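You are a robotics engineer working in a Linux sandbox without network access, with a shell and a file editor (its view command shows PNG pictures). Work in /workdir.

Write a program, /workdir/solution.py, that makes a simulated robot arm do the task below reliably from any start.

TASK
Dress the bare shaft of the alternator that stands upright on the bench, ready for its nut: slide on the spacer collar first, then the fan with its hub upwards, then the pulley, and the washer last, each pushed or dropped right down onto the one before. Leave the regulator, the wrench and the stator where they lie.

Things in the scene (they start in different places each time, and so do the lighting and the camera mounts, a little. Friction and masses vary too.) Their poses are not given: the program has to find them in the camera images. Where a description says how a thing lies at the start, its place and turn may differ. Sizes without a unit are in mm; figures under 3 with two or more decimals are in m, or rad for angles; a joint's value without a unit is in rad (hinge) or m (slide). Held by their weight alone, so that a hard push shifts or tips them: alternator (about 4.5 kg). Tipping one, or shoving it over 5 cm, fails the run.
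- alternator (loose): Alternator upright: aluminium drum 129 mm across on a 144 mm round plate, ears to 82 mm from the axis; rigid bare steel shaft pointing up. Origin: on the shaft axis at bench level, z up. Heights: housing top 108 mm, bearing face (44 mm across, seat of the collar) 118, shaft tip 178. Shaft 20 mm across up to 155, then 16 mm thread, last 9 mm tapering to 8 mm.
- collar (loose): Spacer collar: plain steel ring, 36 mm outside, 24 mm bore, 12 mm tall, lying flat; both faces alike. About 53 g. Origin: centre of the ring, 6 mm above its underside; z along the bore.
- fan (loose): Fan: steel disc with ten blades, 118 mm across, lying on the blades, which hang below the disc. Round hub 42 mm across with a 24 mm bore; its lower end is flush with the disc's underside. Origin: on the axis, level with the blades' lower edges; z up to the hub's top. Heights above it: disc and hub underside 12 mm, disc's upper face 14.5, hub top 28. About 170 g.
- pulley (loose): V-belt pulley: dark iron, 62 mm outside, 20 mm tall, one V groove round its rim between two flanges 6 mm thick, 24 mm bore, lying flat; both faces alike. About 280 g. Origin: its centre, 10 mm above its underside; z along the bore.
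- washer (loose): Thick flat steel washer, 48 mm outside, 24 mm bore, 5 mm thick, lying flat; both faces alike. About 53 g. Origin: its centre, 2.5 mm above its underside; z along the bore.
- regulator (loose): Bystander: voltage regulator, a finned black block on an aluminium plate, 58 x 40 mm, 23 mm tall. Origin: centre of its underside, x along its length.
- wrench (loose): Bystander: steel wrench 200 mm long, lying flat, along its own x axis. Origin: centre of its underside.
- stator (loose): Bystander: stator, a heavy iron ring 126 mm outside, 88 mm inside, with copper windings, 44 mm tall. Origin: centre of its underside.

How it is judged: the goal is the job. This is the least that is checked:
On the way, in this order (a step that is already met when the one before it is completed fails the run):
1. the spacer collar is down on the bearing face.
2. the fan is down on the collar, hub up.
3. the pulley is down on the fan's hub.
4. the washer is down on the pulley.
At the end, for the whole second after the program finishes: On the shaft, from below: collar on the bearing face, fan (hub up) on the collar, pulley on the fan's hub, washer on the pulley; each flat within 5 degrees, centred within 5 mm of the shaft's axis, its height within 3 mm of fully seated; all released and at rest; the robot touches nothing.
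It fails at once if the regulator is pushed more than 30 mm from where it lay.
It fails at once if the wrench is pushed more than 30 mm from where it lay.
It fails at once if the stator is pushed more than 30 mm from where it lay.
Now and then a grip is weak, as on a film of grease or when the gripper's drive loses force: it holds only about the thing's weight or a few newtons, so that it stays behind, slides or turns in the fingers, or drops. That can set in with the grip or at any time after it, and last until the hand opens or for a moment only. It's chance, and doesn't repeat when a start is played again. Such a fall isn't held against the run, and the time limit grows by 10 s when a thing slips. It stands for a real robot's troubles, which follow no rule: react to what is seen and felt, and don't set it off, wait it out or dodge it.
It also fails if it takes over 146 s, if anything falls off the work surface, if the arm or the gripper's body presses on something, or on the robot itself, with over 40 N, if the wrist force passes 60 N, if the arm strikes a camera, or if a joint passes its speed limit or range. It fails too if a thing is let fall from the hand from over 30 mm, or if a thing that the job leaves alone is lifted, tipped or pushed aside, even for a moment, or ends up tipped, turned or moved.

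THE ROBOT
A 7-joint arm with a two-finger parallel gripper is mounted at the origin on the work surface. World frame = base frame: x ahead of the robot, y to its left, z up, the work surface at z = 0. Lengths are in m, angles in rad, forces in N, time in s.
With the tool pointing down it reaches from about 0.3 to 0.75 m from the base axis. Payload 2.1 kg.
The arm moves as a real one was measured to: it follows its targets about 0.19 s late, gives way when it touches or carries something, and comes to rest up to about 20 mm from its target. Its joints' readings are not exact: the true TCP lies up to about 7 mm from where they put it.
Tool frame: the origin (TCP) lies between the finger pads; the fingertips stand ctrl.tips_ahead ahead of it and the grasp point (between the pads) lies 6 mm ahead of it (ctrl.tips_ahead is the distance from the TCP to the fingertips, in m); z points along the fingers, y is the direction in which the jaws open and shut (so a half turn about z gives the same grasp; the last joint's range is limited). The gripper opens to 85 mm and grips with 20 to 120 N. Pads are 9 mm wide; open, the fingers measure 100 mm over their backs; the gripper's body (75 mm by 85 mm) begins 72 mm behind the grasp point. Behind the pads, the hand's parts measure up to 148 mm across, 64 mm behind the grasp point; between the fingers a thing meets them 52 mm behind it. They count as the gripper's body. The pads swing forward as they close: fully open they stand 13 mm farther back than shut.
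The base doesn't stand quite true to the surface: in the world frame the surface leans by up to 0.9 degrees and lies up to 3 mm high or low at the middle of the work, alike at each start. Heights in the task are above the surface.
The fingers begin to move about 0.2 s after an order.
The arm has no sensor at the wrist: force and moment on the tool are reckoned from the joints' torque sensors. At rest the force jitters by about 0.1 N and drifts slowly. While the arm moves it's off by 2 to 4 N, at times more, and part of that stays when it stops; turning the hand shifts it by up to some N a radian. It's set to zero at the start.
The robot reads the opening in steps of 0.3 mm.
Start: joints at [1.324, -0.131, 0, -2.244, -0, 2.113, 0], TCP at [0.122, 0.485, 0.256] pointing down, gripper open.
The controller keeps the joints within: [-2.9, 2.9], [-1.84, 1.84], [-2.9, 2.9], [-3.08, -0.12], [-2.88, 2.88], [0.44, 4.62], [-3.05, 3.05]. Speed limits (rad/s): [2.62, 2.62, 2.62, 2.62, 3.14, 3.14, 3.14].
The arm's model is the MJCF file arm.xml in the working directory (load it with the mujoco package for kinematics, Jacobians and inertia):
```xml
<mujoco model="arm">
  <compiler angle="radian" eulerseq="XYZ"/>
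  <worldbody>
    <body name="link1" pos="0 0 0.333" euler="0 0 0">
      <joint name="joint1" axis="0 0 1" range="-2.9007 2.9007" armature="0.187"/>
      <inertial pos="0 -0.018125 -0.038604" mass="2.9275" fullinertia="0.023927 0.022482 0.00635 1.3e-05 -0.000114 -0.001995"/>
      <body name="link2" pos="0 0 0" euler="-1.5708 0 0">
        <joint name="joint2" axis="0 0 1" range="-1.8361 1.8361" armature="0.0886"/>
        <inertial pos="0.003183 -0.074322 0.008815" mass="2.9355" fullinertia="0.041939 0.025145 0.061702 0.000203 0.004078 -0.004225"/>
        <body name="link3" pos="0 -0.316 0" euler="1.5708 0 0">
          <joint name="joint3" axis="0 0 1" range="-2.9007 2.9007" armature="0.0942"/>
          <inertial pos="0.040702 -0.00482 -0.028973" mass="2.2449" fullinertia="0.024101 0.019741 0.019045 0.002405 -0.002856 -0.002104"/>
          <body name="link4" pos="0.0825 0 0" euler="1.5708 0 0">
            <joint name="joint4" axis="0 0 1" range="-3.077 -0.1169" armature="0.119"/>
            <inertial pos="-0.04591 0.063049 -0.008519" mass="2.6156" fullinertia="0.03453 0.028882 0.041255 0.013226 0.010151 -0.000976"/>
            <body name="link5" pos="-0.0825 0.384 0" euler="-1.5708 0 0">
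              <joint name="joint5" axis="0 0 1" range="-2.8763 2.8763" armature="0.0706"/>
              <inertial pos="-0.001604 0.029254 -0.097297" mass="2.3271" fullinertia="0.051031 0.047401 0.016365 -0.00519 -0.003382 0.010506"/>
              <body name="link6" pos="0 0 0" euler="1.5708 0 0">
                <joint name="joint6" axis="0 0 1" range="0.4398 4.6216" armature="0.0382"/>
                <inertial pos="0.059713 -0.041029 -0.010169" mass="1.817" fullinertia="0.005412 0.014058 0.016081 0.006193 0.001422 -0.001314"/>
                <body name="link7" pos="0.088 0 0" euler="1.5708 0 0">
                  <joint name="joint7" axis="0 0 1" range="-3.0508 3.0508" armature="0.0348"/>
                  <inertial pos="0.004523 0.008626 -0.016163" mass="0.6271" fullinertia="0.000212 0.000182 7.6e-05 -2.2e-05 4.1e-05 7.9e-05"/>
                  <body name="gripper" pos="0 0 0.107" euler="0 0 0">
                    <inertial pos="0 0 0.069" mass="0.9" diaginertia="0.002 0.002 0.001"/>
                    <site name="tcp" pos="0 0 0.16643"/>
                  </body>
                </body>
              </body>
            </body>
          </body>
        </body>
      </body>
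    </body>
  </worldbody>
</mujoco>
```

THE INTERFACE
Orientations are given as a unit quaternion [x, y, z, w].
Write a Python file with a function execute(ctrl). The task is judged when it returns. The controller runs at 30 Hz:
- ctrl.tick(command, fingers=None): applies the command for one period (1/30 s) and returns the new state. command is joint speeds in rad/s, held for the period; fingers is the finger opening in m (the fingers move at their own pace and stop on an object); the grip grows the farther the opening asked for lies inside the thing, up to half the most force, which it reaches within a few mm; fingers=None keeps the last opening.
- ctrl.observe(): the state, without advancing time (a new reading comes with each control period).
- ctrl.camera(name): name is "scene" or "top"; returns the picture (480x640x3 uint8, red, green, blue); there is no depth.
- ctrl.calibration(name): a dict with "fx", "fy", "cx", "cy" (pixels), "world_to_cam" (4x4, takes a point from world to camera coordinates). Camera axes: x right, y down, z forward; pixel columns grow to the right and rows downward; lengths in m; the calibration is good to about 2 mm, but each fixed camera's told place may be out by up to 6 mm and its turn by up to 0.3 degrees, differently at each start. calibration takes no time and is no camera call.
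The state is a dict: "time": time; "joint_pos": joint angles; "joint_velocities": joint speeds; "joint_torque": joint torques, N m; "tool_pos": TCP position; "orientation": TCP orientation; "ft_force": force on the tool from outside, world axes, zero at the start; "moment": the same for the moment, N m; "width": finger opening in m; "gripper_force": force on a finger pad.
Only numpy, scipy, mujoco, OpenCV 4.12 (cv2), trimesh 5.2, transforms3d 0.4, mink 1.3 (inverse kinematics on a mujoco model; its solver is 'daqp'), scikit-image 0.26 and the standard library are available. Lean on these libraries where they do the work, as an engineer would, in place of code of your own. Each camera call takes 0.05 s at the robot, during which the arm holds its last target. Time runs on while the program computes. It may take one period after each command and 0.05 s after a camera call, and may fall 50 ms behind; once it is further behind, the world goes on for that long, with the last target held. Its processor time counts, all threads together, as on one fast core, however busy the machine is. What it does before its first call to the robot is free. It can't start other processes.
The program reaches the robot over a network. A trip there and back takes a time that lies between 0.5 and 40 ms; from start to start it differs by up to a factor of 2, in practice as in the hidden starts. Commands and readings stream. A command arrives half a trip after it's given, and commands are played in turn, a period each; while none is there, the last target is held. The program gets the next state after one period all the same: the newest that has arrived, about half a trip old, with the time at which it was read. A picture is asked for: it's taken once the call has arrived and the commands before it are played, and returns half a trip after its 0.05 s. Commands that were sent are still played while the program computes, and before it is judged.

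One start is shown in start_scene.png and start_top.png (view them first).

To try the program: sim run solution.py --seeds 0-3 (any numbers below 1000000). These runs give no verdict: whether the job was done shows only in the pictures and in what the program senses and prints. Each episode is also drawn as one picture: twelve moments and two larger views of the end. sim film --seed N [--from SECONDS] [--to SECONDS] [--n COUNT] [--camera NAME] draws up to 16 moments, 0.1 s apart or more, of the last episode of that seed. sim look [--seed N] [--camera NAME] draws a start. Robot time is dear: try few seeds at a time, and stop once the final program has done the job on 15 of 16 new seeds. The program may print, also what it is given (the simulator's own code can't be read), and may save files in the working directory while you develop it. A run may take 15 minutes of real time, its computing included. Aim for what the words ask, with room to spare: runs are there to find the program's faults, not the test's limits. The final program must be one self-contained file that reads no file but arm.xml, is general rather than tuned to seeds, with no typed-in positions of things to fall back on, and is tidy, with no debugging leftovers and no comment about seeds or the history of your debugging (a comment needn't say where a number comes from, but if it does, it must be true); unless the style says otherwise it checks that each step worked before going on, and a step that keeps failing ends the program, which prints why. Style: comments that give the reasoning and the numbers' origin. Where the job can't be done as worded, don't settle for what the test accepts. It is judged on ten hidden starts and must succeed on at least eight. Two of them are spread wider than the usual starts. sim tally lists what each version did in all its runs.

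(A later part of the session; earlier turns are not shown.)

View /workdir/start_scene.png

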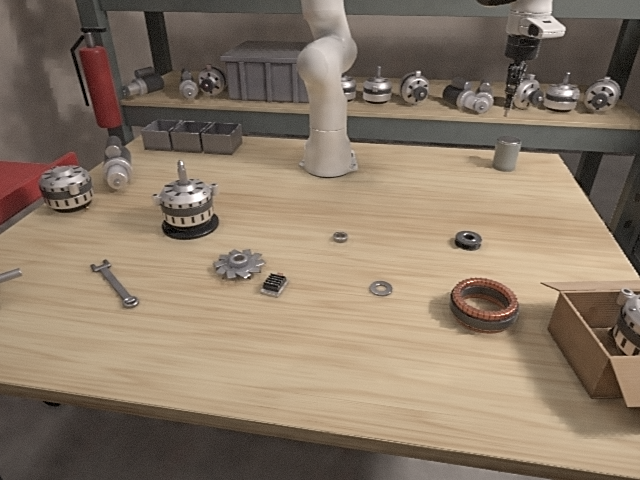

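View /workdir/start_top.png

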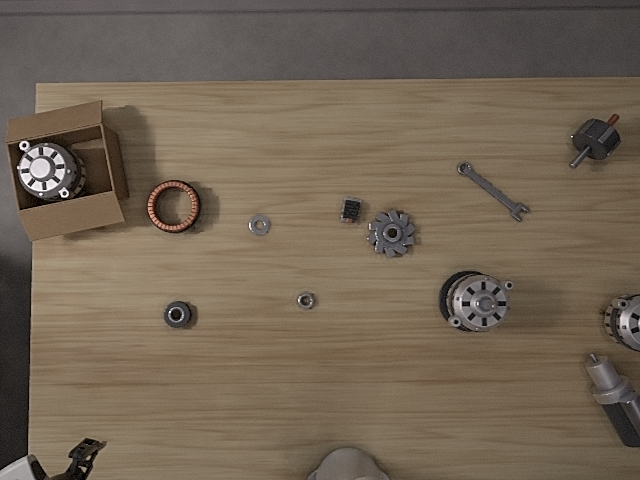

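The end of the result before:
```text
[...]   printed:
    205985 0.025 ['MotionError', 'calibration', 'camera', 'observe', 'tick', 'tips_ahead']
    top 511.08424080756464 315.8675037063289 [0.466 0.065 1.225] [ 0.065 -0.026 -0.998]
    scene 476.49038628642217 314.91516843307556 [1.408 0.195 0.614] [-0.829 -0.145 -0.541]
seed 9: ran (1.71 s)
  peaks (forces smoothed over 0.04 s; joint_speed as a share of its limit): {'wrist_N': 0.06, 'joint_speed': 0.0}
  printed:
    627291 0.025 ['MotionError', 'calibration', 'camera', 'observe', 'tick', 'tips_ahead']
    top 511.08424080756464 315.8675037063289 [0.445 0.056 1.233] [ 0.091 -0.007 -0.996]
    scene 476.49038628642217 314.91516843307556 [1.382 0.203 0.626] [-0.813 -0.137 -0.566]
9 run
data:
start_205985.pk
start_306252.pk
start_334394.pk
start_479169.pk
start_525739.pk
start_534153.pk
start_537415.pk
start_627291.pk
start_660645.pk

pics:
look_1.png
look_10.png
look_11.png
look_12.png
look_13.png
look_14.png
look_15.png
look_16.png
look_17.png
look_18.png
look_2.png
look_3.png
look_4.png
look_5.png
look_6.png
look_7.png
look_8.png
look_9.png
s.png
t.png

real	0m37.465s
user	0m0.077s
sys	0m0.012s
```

```bash
cd /workdir; cat > dev/base.py <<'E'
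import numpy as np, mujoco, pickle
from scipy.spatial.transform import Rotation as Rot
M=mujoco.MjModel.from_xml_path('arm.xml');D=mujoco.MjData(M)
Q0=np.array([1.324, -0.131, 0, -2.244, -0, 2.113, 0])
def fk(q):
    D.qpos[:]=q;mujoco.mj_kinematics(M,D);mujoco.mj_comPos(M,D)
    J=np.zeros((6,7));mujoco.mj_jacSite(M,D,J[:3],J[3:],0)
    return D.site_xpos[0].copy(),D.site_xmat[0].reshape(3,3).copy(),J
def down(y): return Rot.from_euler('z',y).as_matrix()@np.diag([1,-1,-1.])
def ik(p,R,q):
    q=q.copy()
    for i in range(20):
        a,b,J=fk(q);e=np.r_[p-a,Rot.from_matrix(R@b.T).as_rotvec()]
        if abs(e).max()<1e-6:break
        k=[0,1,3,4,5,6];q[k]+=np.linalg.solve(J[:,k],e)
    return q
class A:
    def __init__(s,c):
        s.c=c;s.qt=Q0.copy();s.log=[];s.s=c.observe();s.p=fk(Q0)[0];s.y=1.324;s.f=None;s.im=[];s.tag=''
    def tick(s,q):
        s.s=s.c.tick((q-s.qt)*30,s.f);s.qt=q.copy();s.log.append(dict(s.s,qt=q.copy(),pt=s.p.copy(),f=s.f,tag=s.tag))
    def hold(s,T):
        for i in range(int(T*30)):s.tick(s.qt)
    def move(s,p,y,T,lin=False,stop=None):
        p0,y0=s.p.copy(),s.y;n=int(T*30);p=np.array(p)
        for i in range(1,n+1):
            u=i/n
            if not lin:u=u**3*(10-15*u+6*u*u)
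            s.p=p0+u*(p-p0);s.y=y0+u*(y-y0);s.tick(ik(s.p,down(s.y),s.qt))
            if stop and stop():return
    def snap(s): s.im.append((s.s,s.c.camera('top'),s.c.camera('scene')))
    def save(s,n): pickle.dump((s.log,s.im,{c:s.c.calibration(c) for c in('top','scene')}),open(f'/workdir/data/{n}.pk','wb'))
E
cat dev/base.py > dev/e1.py; cat >> dev/e1.py <<'E'
def execute(c):
    a=A(c);a.snap()
    a.move([.40,.2,.26],0,2);a.hold(1.5);a.snap()
    a.move([.38,.15,.08],0,1.5);a.hold(1);a.snap()
    a.f=0.04;a.hold(1);a.snap();a.f=0;a.hold(1);a.snap()
    for d in ([.02,0,0],[-.02,0,0],[0,.02,0],[0,-.02,0]):
        a.move(a.p+d,0,1.5,True);a.hold(.4)
    f0=a.s['ft_force'][2]
    a.move([.38,.15,-.02],0,4,True,lambda:a.s['ft_force'][2]-f0>15);a.hold(1);a.snap()
    a.move([.38,.15,.08],0,1);a.hold(.5);a.f=.085;a.move(a.p,1.57,1.5);a.hold(1);a.snap()
    a.save('e1')
E
sim run dev/e1.py --seeds 2; python -c "import matplotlib"
```

```text
seed 2: ran (25.86 s)
  peaks (forces smoothed over 0.04 s; joint_speed as a share of its limit): {'wrist_N': 22.11, 'joint_speed': 0.6}
seed 2 drawn, picture: /workdir/pics/film_10_2.png
1 run
Traceback (most recent call last):
  File "<string>", line 1, in <module>
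    import matplotlib
ModuleNotFoundError: No module named 'matplotlib'
```

```bash
cd /workdir; cat > dev/plot.py <<'E'
import numpy as np,cv2
def plot(t,panels,fn,W=1800,H=230):
    out=[]
    cols=[(0,0,220),(0,150,0),(220,0,0),(0,150,200),(200,0,200),(200,150,0),(0,0,0)]
    for name,Y in panels:
        Y=np.array(Y,float).reshape(len(t),-1);im=np.full((H,W,3),255,np.uint8)
        lo,hi=np.nanmin(Y),np.nanmax(Y);hi+=1e-9
        X=lambda x:60+(x-t[0])/(t[-1]-t[0])*(W-70);Yp=lambda y:H-18-(y-lo)/(hi-lo)*(H-30)
        st=10**np.floor(np.log10((hi-lo)/2));st*= 2 if (hi-lo)/st>10 else 1
        for y in np.arange(np.ceil(lo/st)*st,hi,st):
            cv2.line(im,(60,int(Yp(y))),(W,int(Yp(y))),(220,)*3);cv2.putText(im,'%.4g'%round(y,6),(2,int(Yp(y))+4),0,.4,0)
        for x in np.arange(np.ceil(t[0]),t[-1],max(1,int((t[-1]-t[0])/40))):
            cv2.line(im,(int(X(x)),0),(int(X(x)),H-15),(220,)*3);cv2.putText(im,'%d'%x,(int(X(x))-5,H-3),0,.4,0)
        for k in range(Y.shape[1]):cv2.polylines(im,[(np.c_[X(np.array(t)),Yp(Y[:,k])]*16).astype(np.int32)],False,cols[k%7],1,cv2.LINE_AA,4)
        cv2.putText(im,name,(70,14),0,.5,0);out.append(im)
    cv2.imwrite(fn,np.vstack(out))
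E
python -c "
import sys;sys.path.insert(0,'dev')
from plot import *;import pickle
L,I,C=pickle.load(open('data/e1.pk','rb'));g=lambda k:np.array([l[k] for l in L])
t=g('time')
plot(t,[('p-pt mm',np.clip(1e3*(g('tool_pos')-g('pt')),-25,25)),('q-qt mrad',np.clip(1e3*(g('joint_pos')-g('qt')),-30,30)),('F',g('ft_force')),('M',g('moment')),('z',np.clip(g('tool_pos')[:,2],0,.1)*1e3),('w, gf',np.c_[g('width')*1e3,g('gripper_force')])],'pics/p.png')
cv2.imwrite('pics/t.png',np.vstack([np.hstack([I[k][j] for k in (1,2,4)]) for j in (1,2)]+[np.hstack([I[5][2],I[6][1],I[6][2]])])[...,::-1])
"
```

View /workdir/pics/p.png

View /workdir/pics/t.png

View /workdir/pics/film_10_2.png

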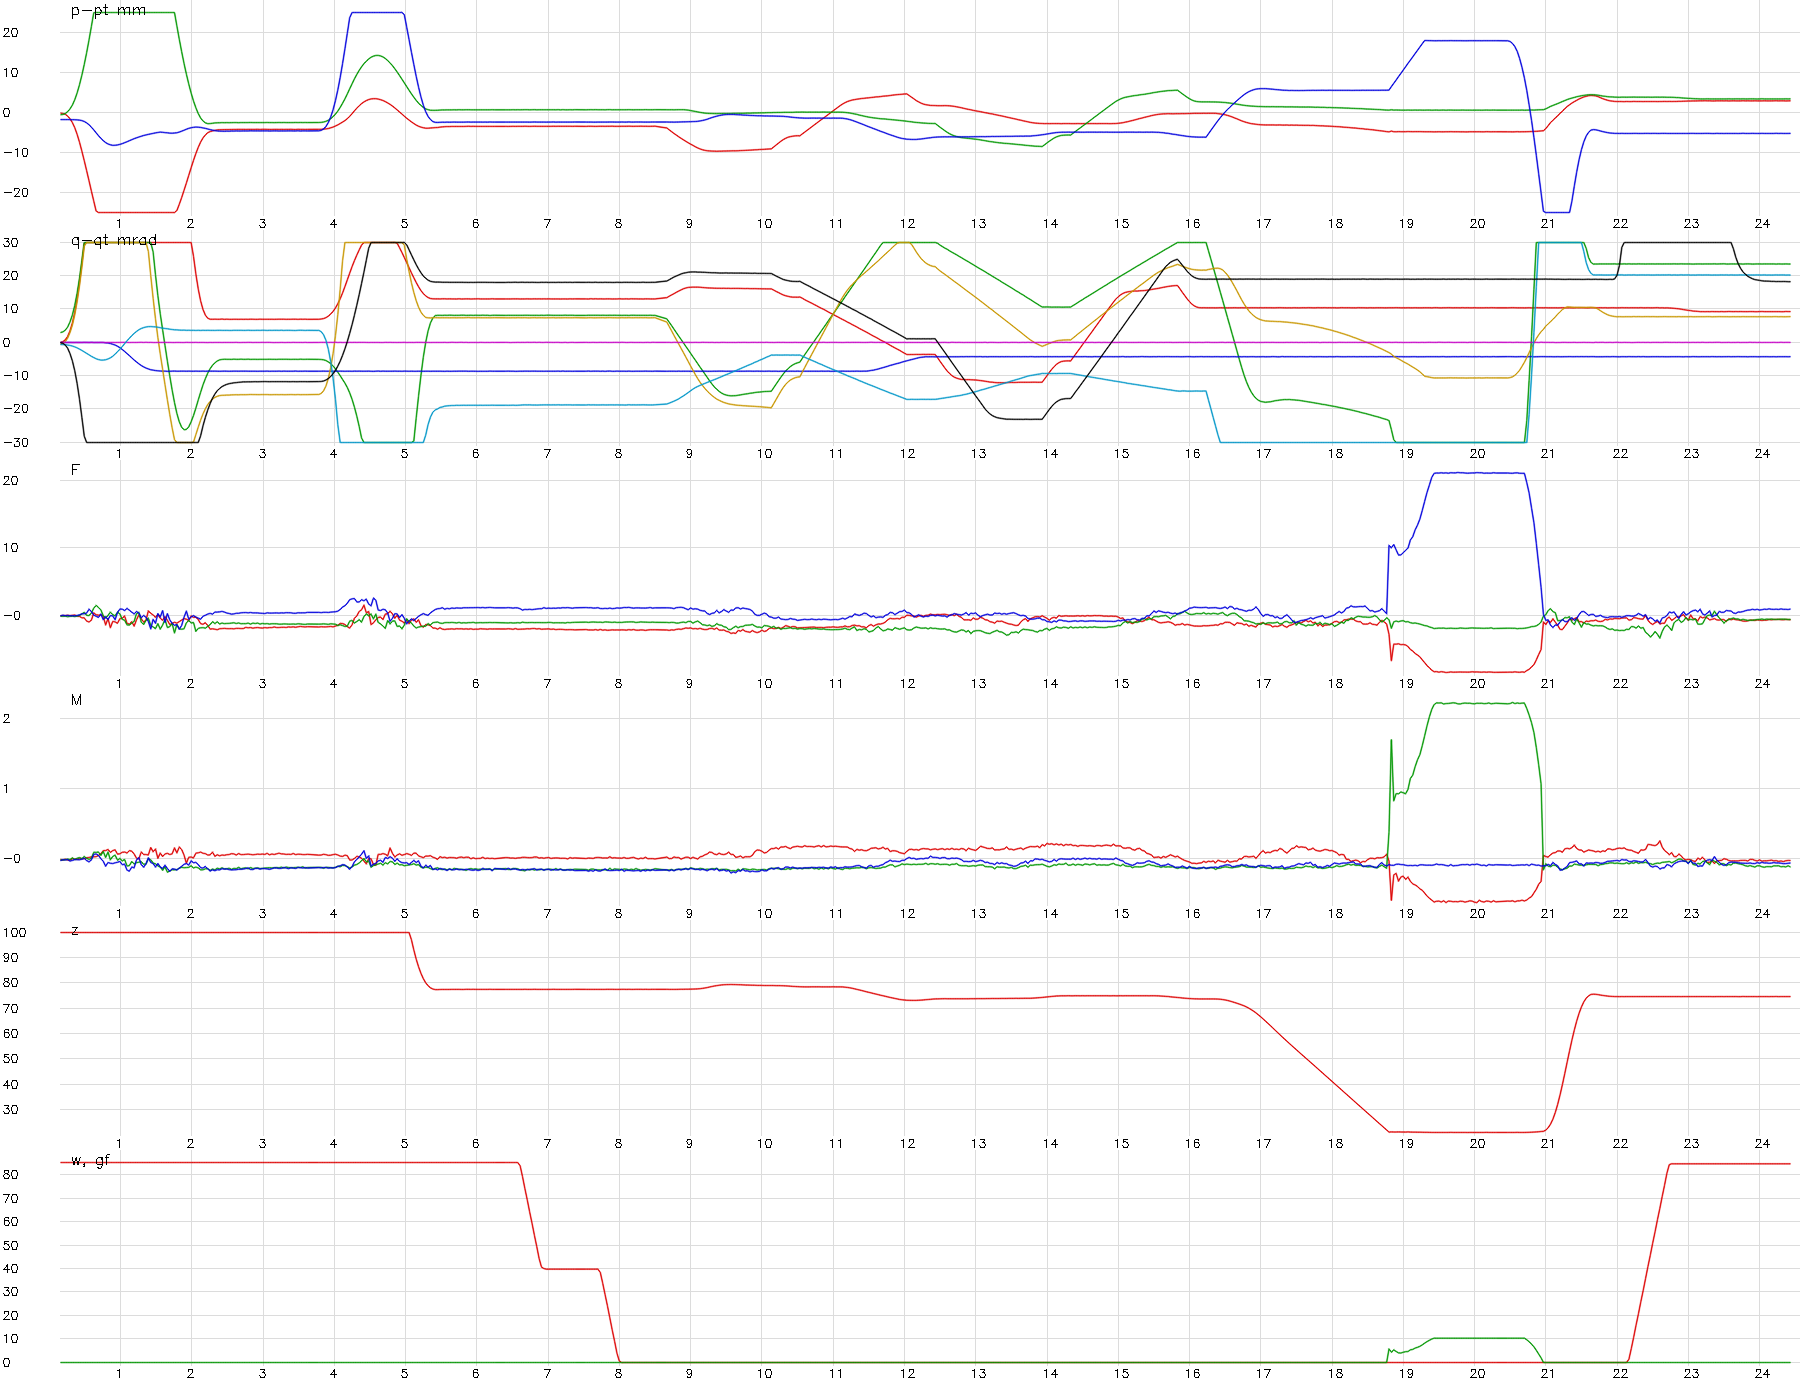

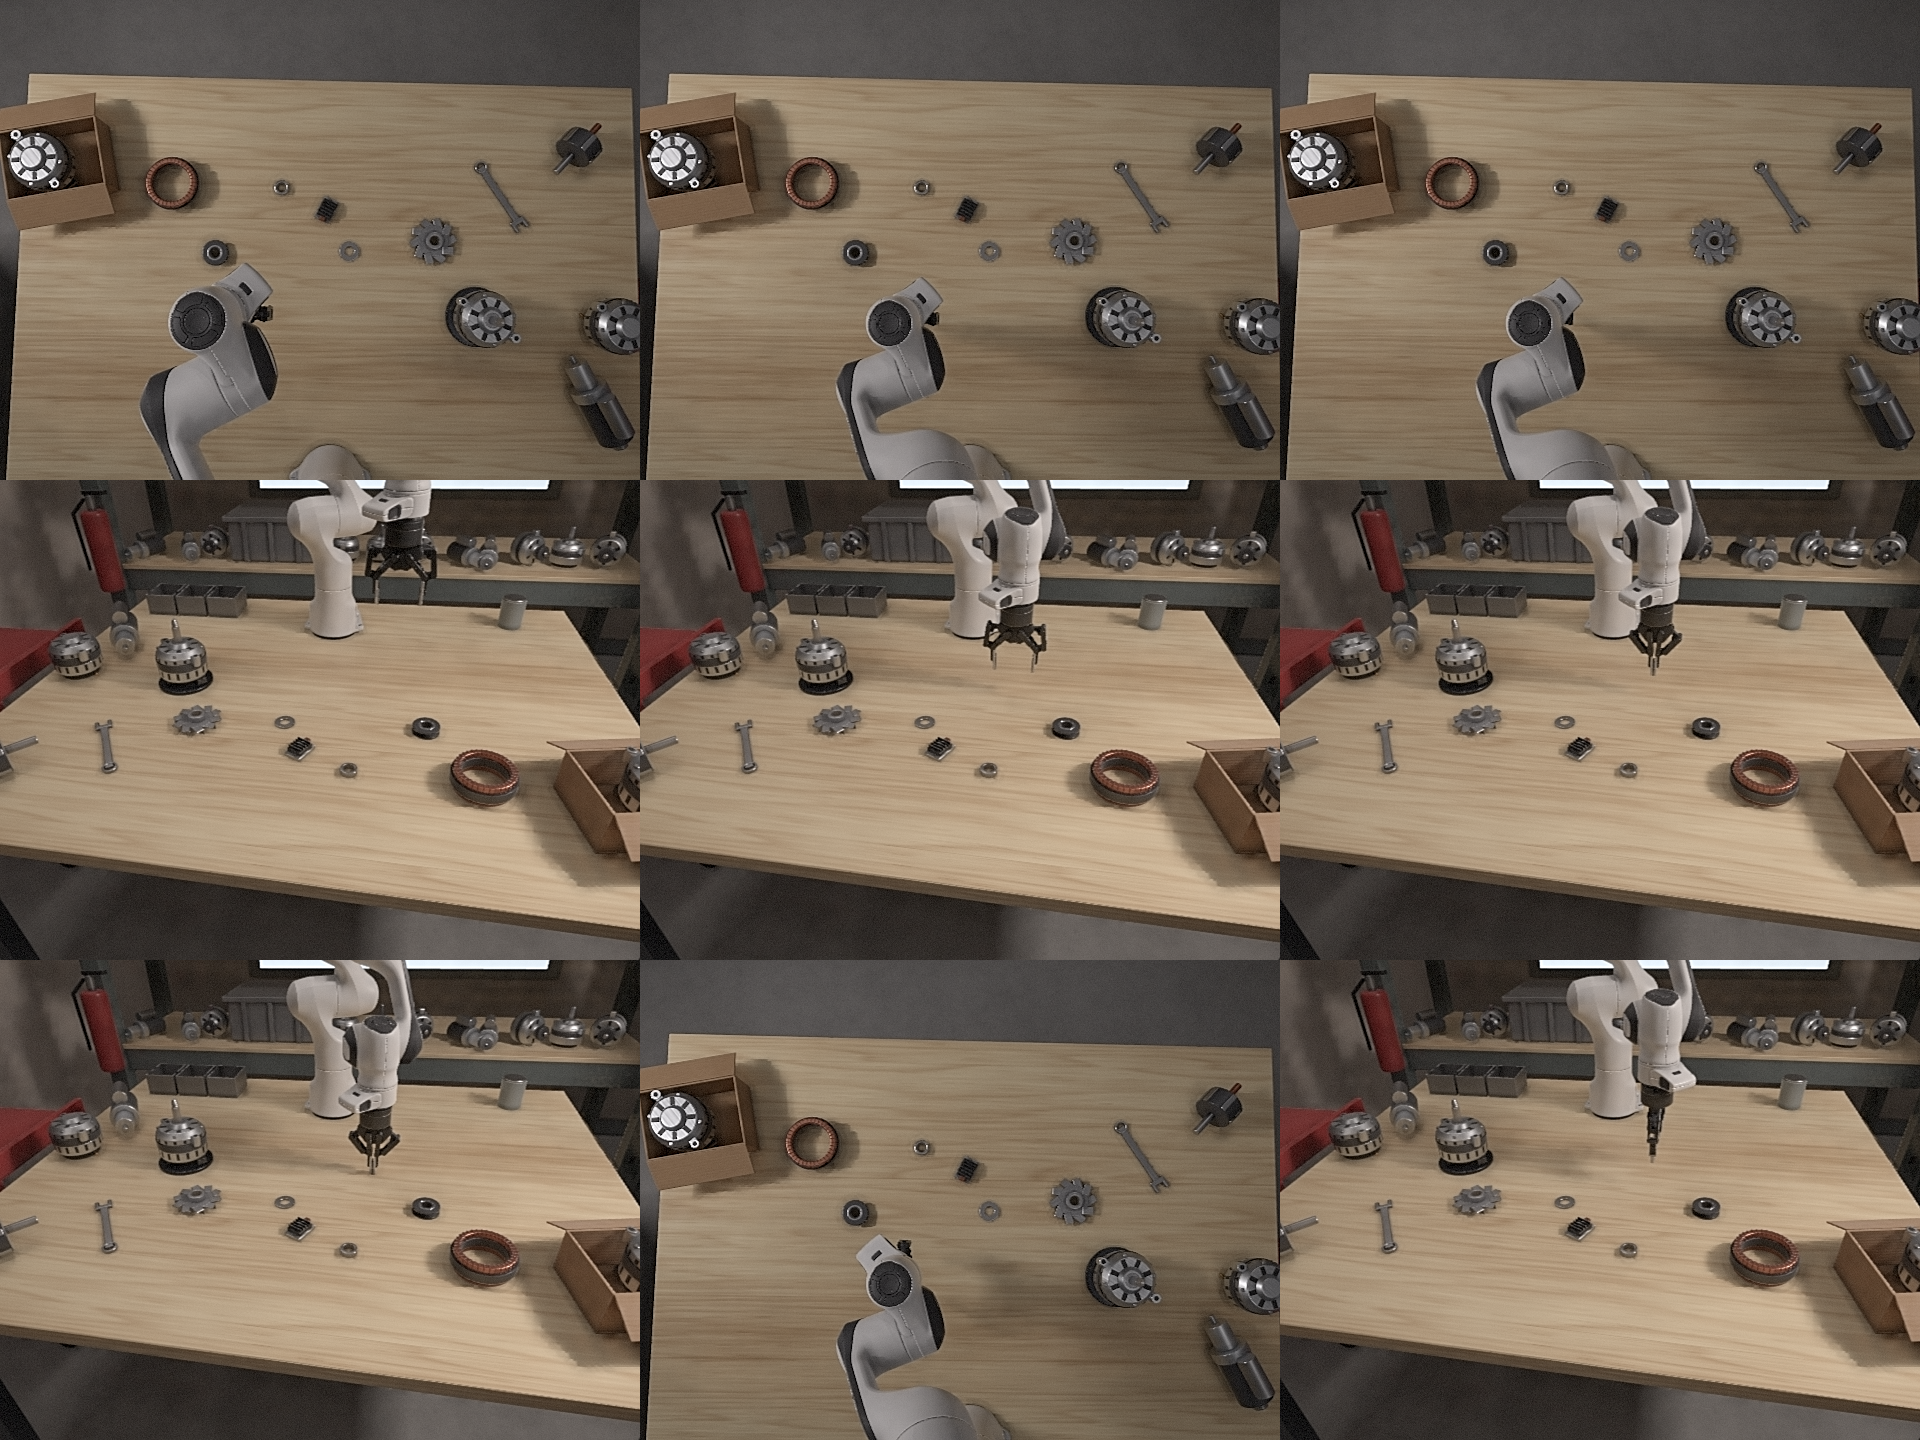

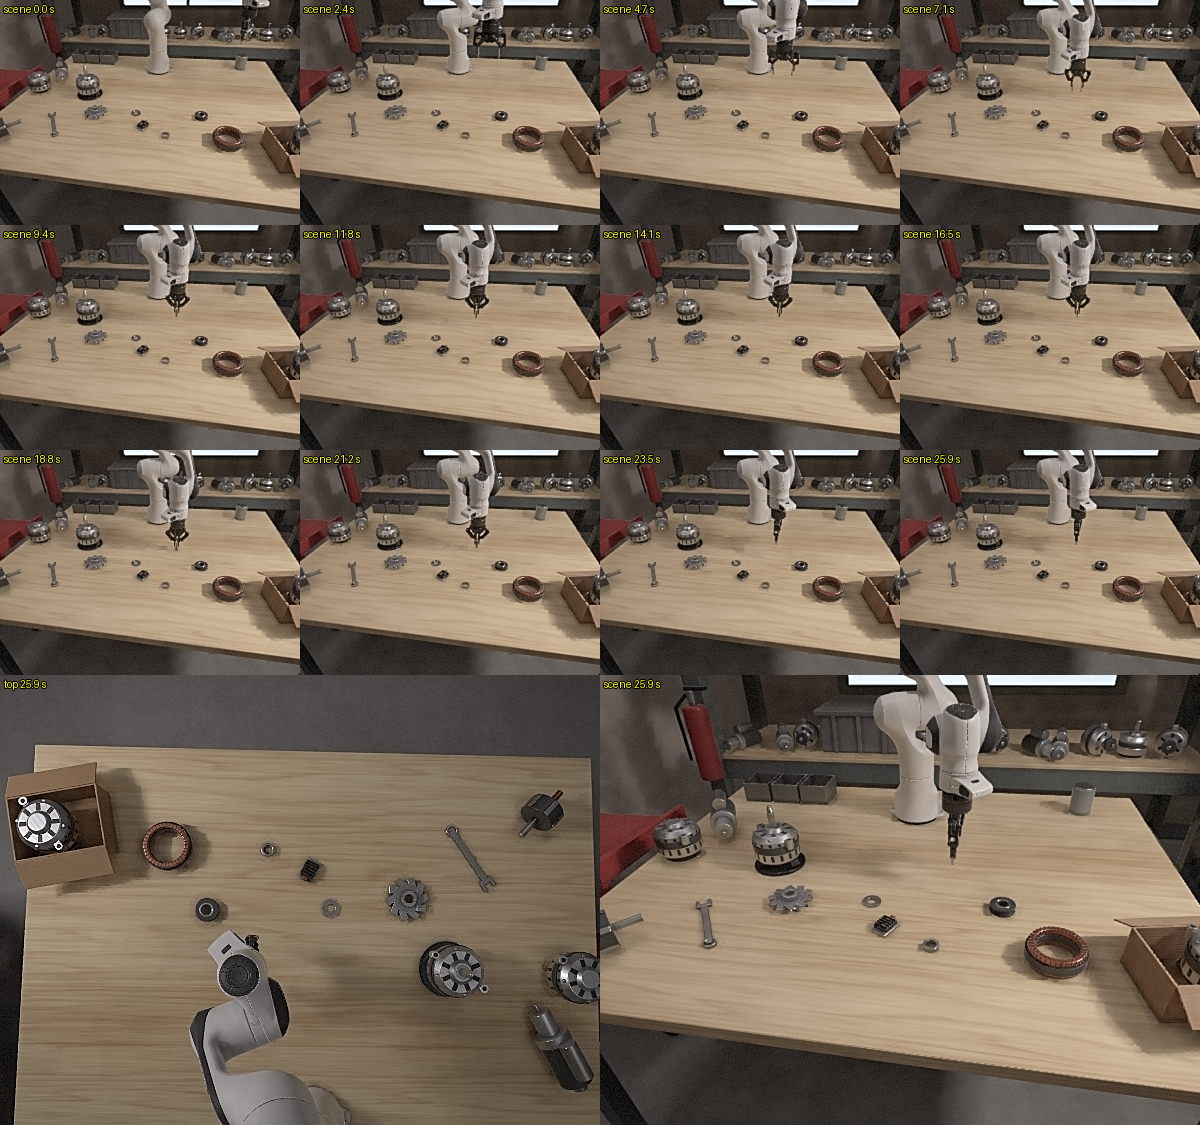

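```bash
cd /workdir; cat dev/base.py > dev/e2.py; cat >> dev/e2.py <<'E'
def execute(c):
    a=A(c)
    a.move([.5,0.0,.34],0,2.5);a.hold(.3)
    q=a.qt.copy();fr=np.array([.31,.43,.53,.37,.61,.47,.71]);A_=np.array([.06,.05,.08,.06,.12,.12,.15])
    for i in range(300):
        t=i/30;w=min(1,t,10-t)
        a.tick(q+w*(A_*np.sin(2*np.pi*fr*t)+.25*A_*np.sin(2*np.pi*fr[::-1]*2.7*t)))
    a.hold(.5)
    a.save('e2')
E
sim run dev/e2.py --seeds 2
cat > dev/fit.py <<'E'
import sys;sys.path.insert(0,'dev')
from base import *
from scipy.optimize import least_squares
from scipy.interpolate import CubicSpline
rows=[]
for n in('e1','e2'):
    L,I,C=pickle.load(open(f'data/{n}.pk','rb'));g=lambda k:np.array([l[k] for l in L])
    t,q,v,qt,F=g('time'),g('joint_pos'),g('joint_velocities'),g('qt'),g('ft_force')
    print(np.diff(t)[:20].round(4))
    for i in range(4,len(t)-2):
        if abs(t[i+1]-t[i-4]-5/30)>.01 or abs(F[i]).max()>5:continue
        p,R,J=fk(q[i]);D.qvel[:]=v[i];D.qacc[:]=(q[i+1]-2*q[i]+q[i-1])*900;M.opt.gravity[:]=0;mujoco.mj_inverse(M,D)
        rows.append((q[i],(q[i+1]-q[i-1])*15,qt[i-4:i+1],J,D.qfrc_inverse.copy(),R))
q,v,qt,J,tau,R=[np.array(x) for x in zip(*rows)]
def res(x,d):
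    Kq,Dq,f,b=x[:28].reshape(4,7);Kx=np.repeat(x[28:30],3);Dx=np.repeat(x[30:32],3)
    k=int(d);u=d-k;e=qt[:,4-k]*(1-u)+qt[:,3-k]*u-q
    Jf=J.copy();r=-R[:,:,2]*x[32];Jf[:,:3]+=np.cross(J[:,3:],r[:,:,None],axis=1)
    T=Kq*e-Dq*v+np.einsum('nij,ni->nj',Jf,Kx*np.einsum('nij,nj->ni',Jf,e)-Dx*np.einsum('nij,nj->ni',Jf,v))
    return np.r_[((T-tau-f*np.sign(v)-b)*(abs(v)>.01)).ravel(),(x[:7]-x0[:7])*pr]
x0=np.r_[[40,30,50,25,35,25,10],[4,6,5,5,3,2,1],[.5]*7,[0]*7,400,15,37,2,.16]
np.set_printoptions(precision=2,suppress=True,linewidth=150)
for pr in(10,.3):
  for d in(0,.5,1,1.5,2,2.5):
    s=least_squares(res,x0,args=(d,));print(d,s.cost);print(s.x[:28].reshape(4,7),s.x[28:])
E
python dev/fit.py
```

```text
seed 2: ran (14.61 s)
  peaks (forces smoothed over 0.04 s; joint_speed as a share of its limit): {'wrist_N': 3.39, 'joint_speed': 0.44}
seed 2 drawn, picture: /workdir/pics/film_11_2.png
1 run
[0.0333 0.0334 0.0333 0.0333 0.0334 0.0333 0.0333 0.0334 0.0333 0.0333
 0.0334 0.0333 0.0333 0.0334 0.0333 0.0333 0.0334 0.0333 0.0333 0.0334]
[0.0333 0.0334 0.0333 0.0333 0.0334 0.0333 0.0333 0.0334 0.0333 0.0333
 0.0334 0.0333 0.0333 0.0334 0.0333 0.0333 0.0334 0.0333 0.0333 0.0334]
0 520.6772542006488
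[[39.99 30.   49.98 24.98 34.96 24.98  9.97]
 [ 9.67  7.48  6.31  7.72  5.82  4.29  1.88]
 [ 0.45  0.78  1.19  0.48  0.62  0.51  0.09]
 [-0.14 -0.66 -0.12  0.27  0.05 -0.04 -0.03]] [145.01  -4.44  13.88  -0.78   0.18]
0.5 374.5901487237189
[[39.99 30.   49.98 24.99 34.97 24.98  9.98]
 [ 8.93  7.19  6.08  7.37  5.49  3.98  1.78]
 [ 0.49  0.81  1.17  0.51  0.62  0.52  0.11]
 [-0.12 -0.74 -0.12  0.34  0.06 -0.03 -0.03]] [174.28  -3.03  17.48  -0.47   0.18]
1 237.58481423001328
[[39.99 30.   49.99 24.99 34.98 24.99  9.98]
 [ 8.14  6.94  6.05  6.99  5.12  3.65  1.65]
 [ 0.53  0.83  1.12  0.55  0.64  0.54  0.14]
 [-0.1  -0.85 -0.12  0.43  0.06 -0.01 -0.03]] [208.55  -0.45  21.22   0.02   0.17]
1.5 137.68956994411008
[[40.   30.   49.99 24.99 34.99 24.99  9.99]
 [ 7.27  6.67  6.01  6.55  4.63  3.25  1.51]
 [ 0.59  0.86  1.04  0.59  0.69  0.59  0.19]
 [-0.07 -0.97 -0.12  0.54  0.07  0.01 -0.03]] [250.48   3.37  25.08   0.63   0.17]
2 55.13895235260174
[[40.   30.   50.   25.   35.   25.   10.  ]
 [ 6.3   6.51  6.29  6.02  4.08  2.79  1.33]
 [ 0.66  0.88  0.92  0.64  0.79  0.67  0.26]
 [-0.03 -1.14 -0.1   0.68  0.09  0.06 -0.05]] [301.59   9.88  29.1    1.56   0.16]
2.5 23.58032582456368
[[40.   30.   50.   25.   35.   25.   10.  ]
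 [ 5.27  6.35  6.56  5.47  3.44  2.27  1.15]
 [ 0.74  0.92  0.78  0.7   0.9   0.76  0.35]
 [ 0.01 -1.36 -0.1   0.86  0.1   0.12 -0.06]] [368.77  17.08  33.42   2.35   0.15]
0 428.0242948281544
[[28.76 26.38 36.02 15.62 17.54 14.11  3.97]
 [ 7.19  6.46  3.34  5.18  2.87  2.4   0.7 ]
 [ 0.35  0.74  1.07  0.4   0.32  0.28  0.04]
 [-0.13 -0.67 -0.12  0.32  0.03  0.   -0.02]] [159.89  -1.43  18.87  -0.2    0.18]
0.5 321.9880803674911
[[32.07 27.88 39.04 17.24 20.55 16.19  4.16]
 [ 7.28  6.59  3.89  5.39  3.17  2.56  0.7 ]
 [ 0.41  0.78  1.07  0.45  0.38  0.34  0.05]
 [-0.12 -0.76 -0.12  0.38  0.03  0.01 -0.02]] [185.33  -0.65  21.09  -0.04   0.18]
1 211.34855545432842
[[35.1  29.31 41.87 19.05 24.11 18.51  4.47]
 [ 7.16  6.7   4.52  5.56  3.48  2.68  0.71]
 [ 0.48  0.82  1.05  0.5   0.47  0.41  0.08]
 [-0.1  -0.87 -0.12  0.45  0.04  0.01 -0.02]] [216.38   1.15  23.67   0.28   0.17]
1.5 126.66907017384045
[[37.59 30.35 44.6  20.65 27.84 20.78  5.27]
 [ 6.8   6.68  5.07  5.59  3.65  2.69  0.77]
 [ 0.56  0.86  1.    0.55  0.58  0.5   0.12]
 [-0.07 -1.   -0.11  0.55  0.06  0.03 -0.02]] [255.54   4.13  26.58   0.74   0.17]
2 52.34802451588401
[[39.33 30.92 46.84 22.4  31.72 22.97  7.33]
 [ 6.16  6.63  5.79  5.51  3.68  2.55  0.96]
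 [ 0.65  0.89  0.9   0.62  0.73  0.62  0.22]
 [-0.04 -1.16 -0.1   0.69  0.08  0.07 -0.04]] [304.5    9.91  29.87   1.55   0.16]
2.5 23.28174850218569
[[40.4  30.86 48.85 23.74 34.64 24.62  9.82]
 [ 5.3   6.48  6.4   5.26  3.41  2.24  1.13]
 [ 0.74  0.93  0.77  0.69  0.89  0.75  0.34]
 [ 0.   -1.37 -0.1   0.86  0.1   0.12 -0.06]] [369.39  16.97  33.6    2.33   0.15]
```

```bash
cd /workdir; sed -i 's/for d in(0,.5,1,1.5,2,2.5)/for d in(2.3,2.5,2.7,2.9)/' dev/fit.py; python dev/fit.py | tail -40
```

```text
2.3 30.557209326925243
[[40.   30.   50.   25.   35.   25.   10.  ]
 [ 5.7   6.4   6.4   5.69  3.69  2.48  1.22]
 [ 0.7   0.9   0.84  0.67  0.85  0.72  0.31]
 [-0.01 -1.26 -0.1   0.79  0.1   0.09 -0.06]] [339.51  14.15  31.59   2.06   0.16]
2.5 23.58032582456368
[[40.   30.   50.   25.   35.   25.   10.  ]
 [ 5.27  6.35  6.56  5.47  3.44  2.27  1.15]
 [ 0.74  0.92  0.78  0.7   0.9   0.76  0.35]
 [ 0.01 -1.36 -0.1   0.86  0.1   0.12 -0.06]] [368.77  17.08  33.42   2.35   0.15]
2.7 29.4718921587724
[[40.   30.   50.   25.   35.   25.   10.  ]
 [ 4.82  6.29  6.8   5.27  3.22  2.08  1.08]
 [ 0.78  0.95  0.7   0.73  0.93  0.79  0.37]
 [ 0.02 -1.45 -0.09  0.94  0.11  0.14 -0.06]] [401.53  19.49  35.38   2.53   0.15]
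2.9 54.780575739439605
[[40.   30.   50.   25.   35.   25.   10.  ]
 [ 4.36  6.2   7.15  5.1   3.04  1.92  1.05]
 [ 0.83  0.98  0.62  0.76  0.94  0.81  0.39]
 [ 0.04 -1.55 -0.09  1.02  0.11  0.15 -0.06]] [437.34  20.58  37.42   2.51   0.15]
2.3 29.729996202638446
[[40.06 30.93 48.09 23.23 33.58 24.01  8.84]
 [ 5.67  6.54  6.12  5.37  3.53  2.38  1.07]
 [ 0.7   0.91  0.83  0.66  0.83  0.7   0.29]
 [-0.01 -1.28 -0.1   0.79  0.09  0.1  -0.05]] [341.01  14.03  31.99   2.03   0.16]
2.5 23.28174850218569
[[40.4  30.86 48.85 23.74 34.64 24.62  9.82]
 [ 5.3   6.48  6.4   5.26  3.41  2.24  1.13]
 [ 0.74  0.93  0.77  0.69  0.89  0.75  0.34]
 [ 0.   -1.37 -0.1   0.86  0.1   0.12 -0.06]] [369.39  16.97  33.6    2.33   0.15]
2.7 29.307259858293676
[[40.57 30.83 49.57 24.15 35.43 25.14 10.41]
 [ 4.88  6.42  6.75  5.13  3.26  2.1   1.14]
 [ 0.78  0.95  0.7   0.72  0.94  0.8   0.38]
 [ 0.02 -1.46 -0.09  0.94  0.11  0.14 -0.06]] [401.43  19.41  35.39   2.52   0.15]
2.9 54.61036174293473
[[40.53 30.99 50.24 24.34 35.77 25.57 10.22]
 [ 4.42  6.35  7.18  5.01  3.12  1.98  1.08]
 [ 0.83  0.99  0.62  0.75  0.95  0.82  0.39]
 [ 0.04 -1.56 -0.09  1.02  0.11  0.15 -0.06]] [436.76  20.43  37.33   2.49   0.15]
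```

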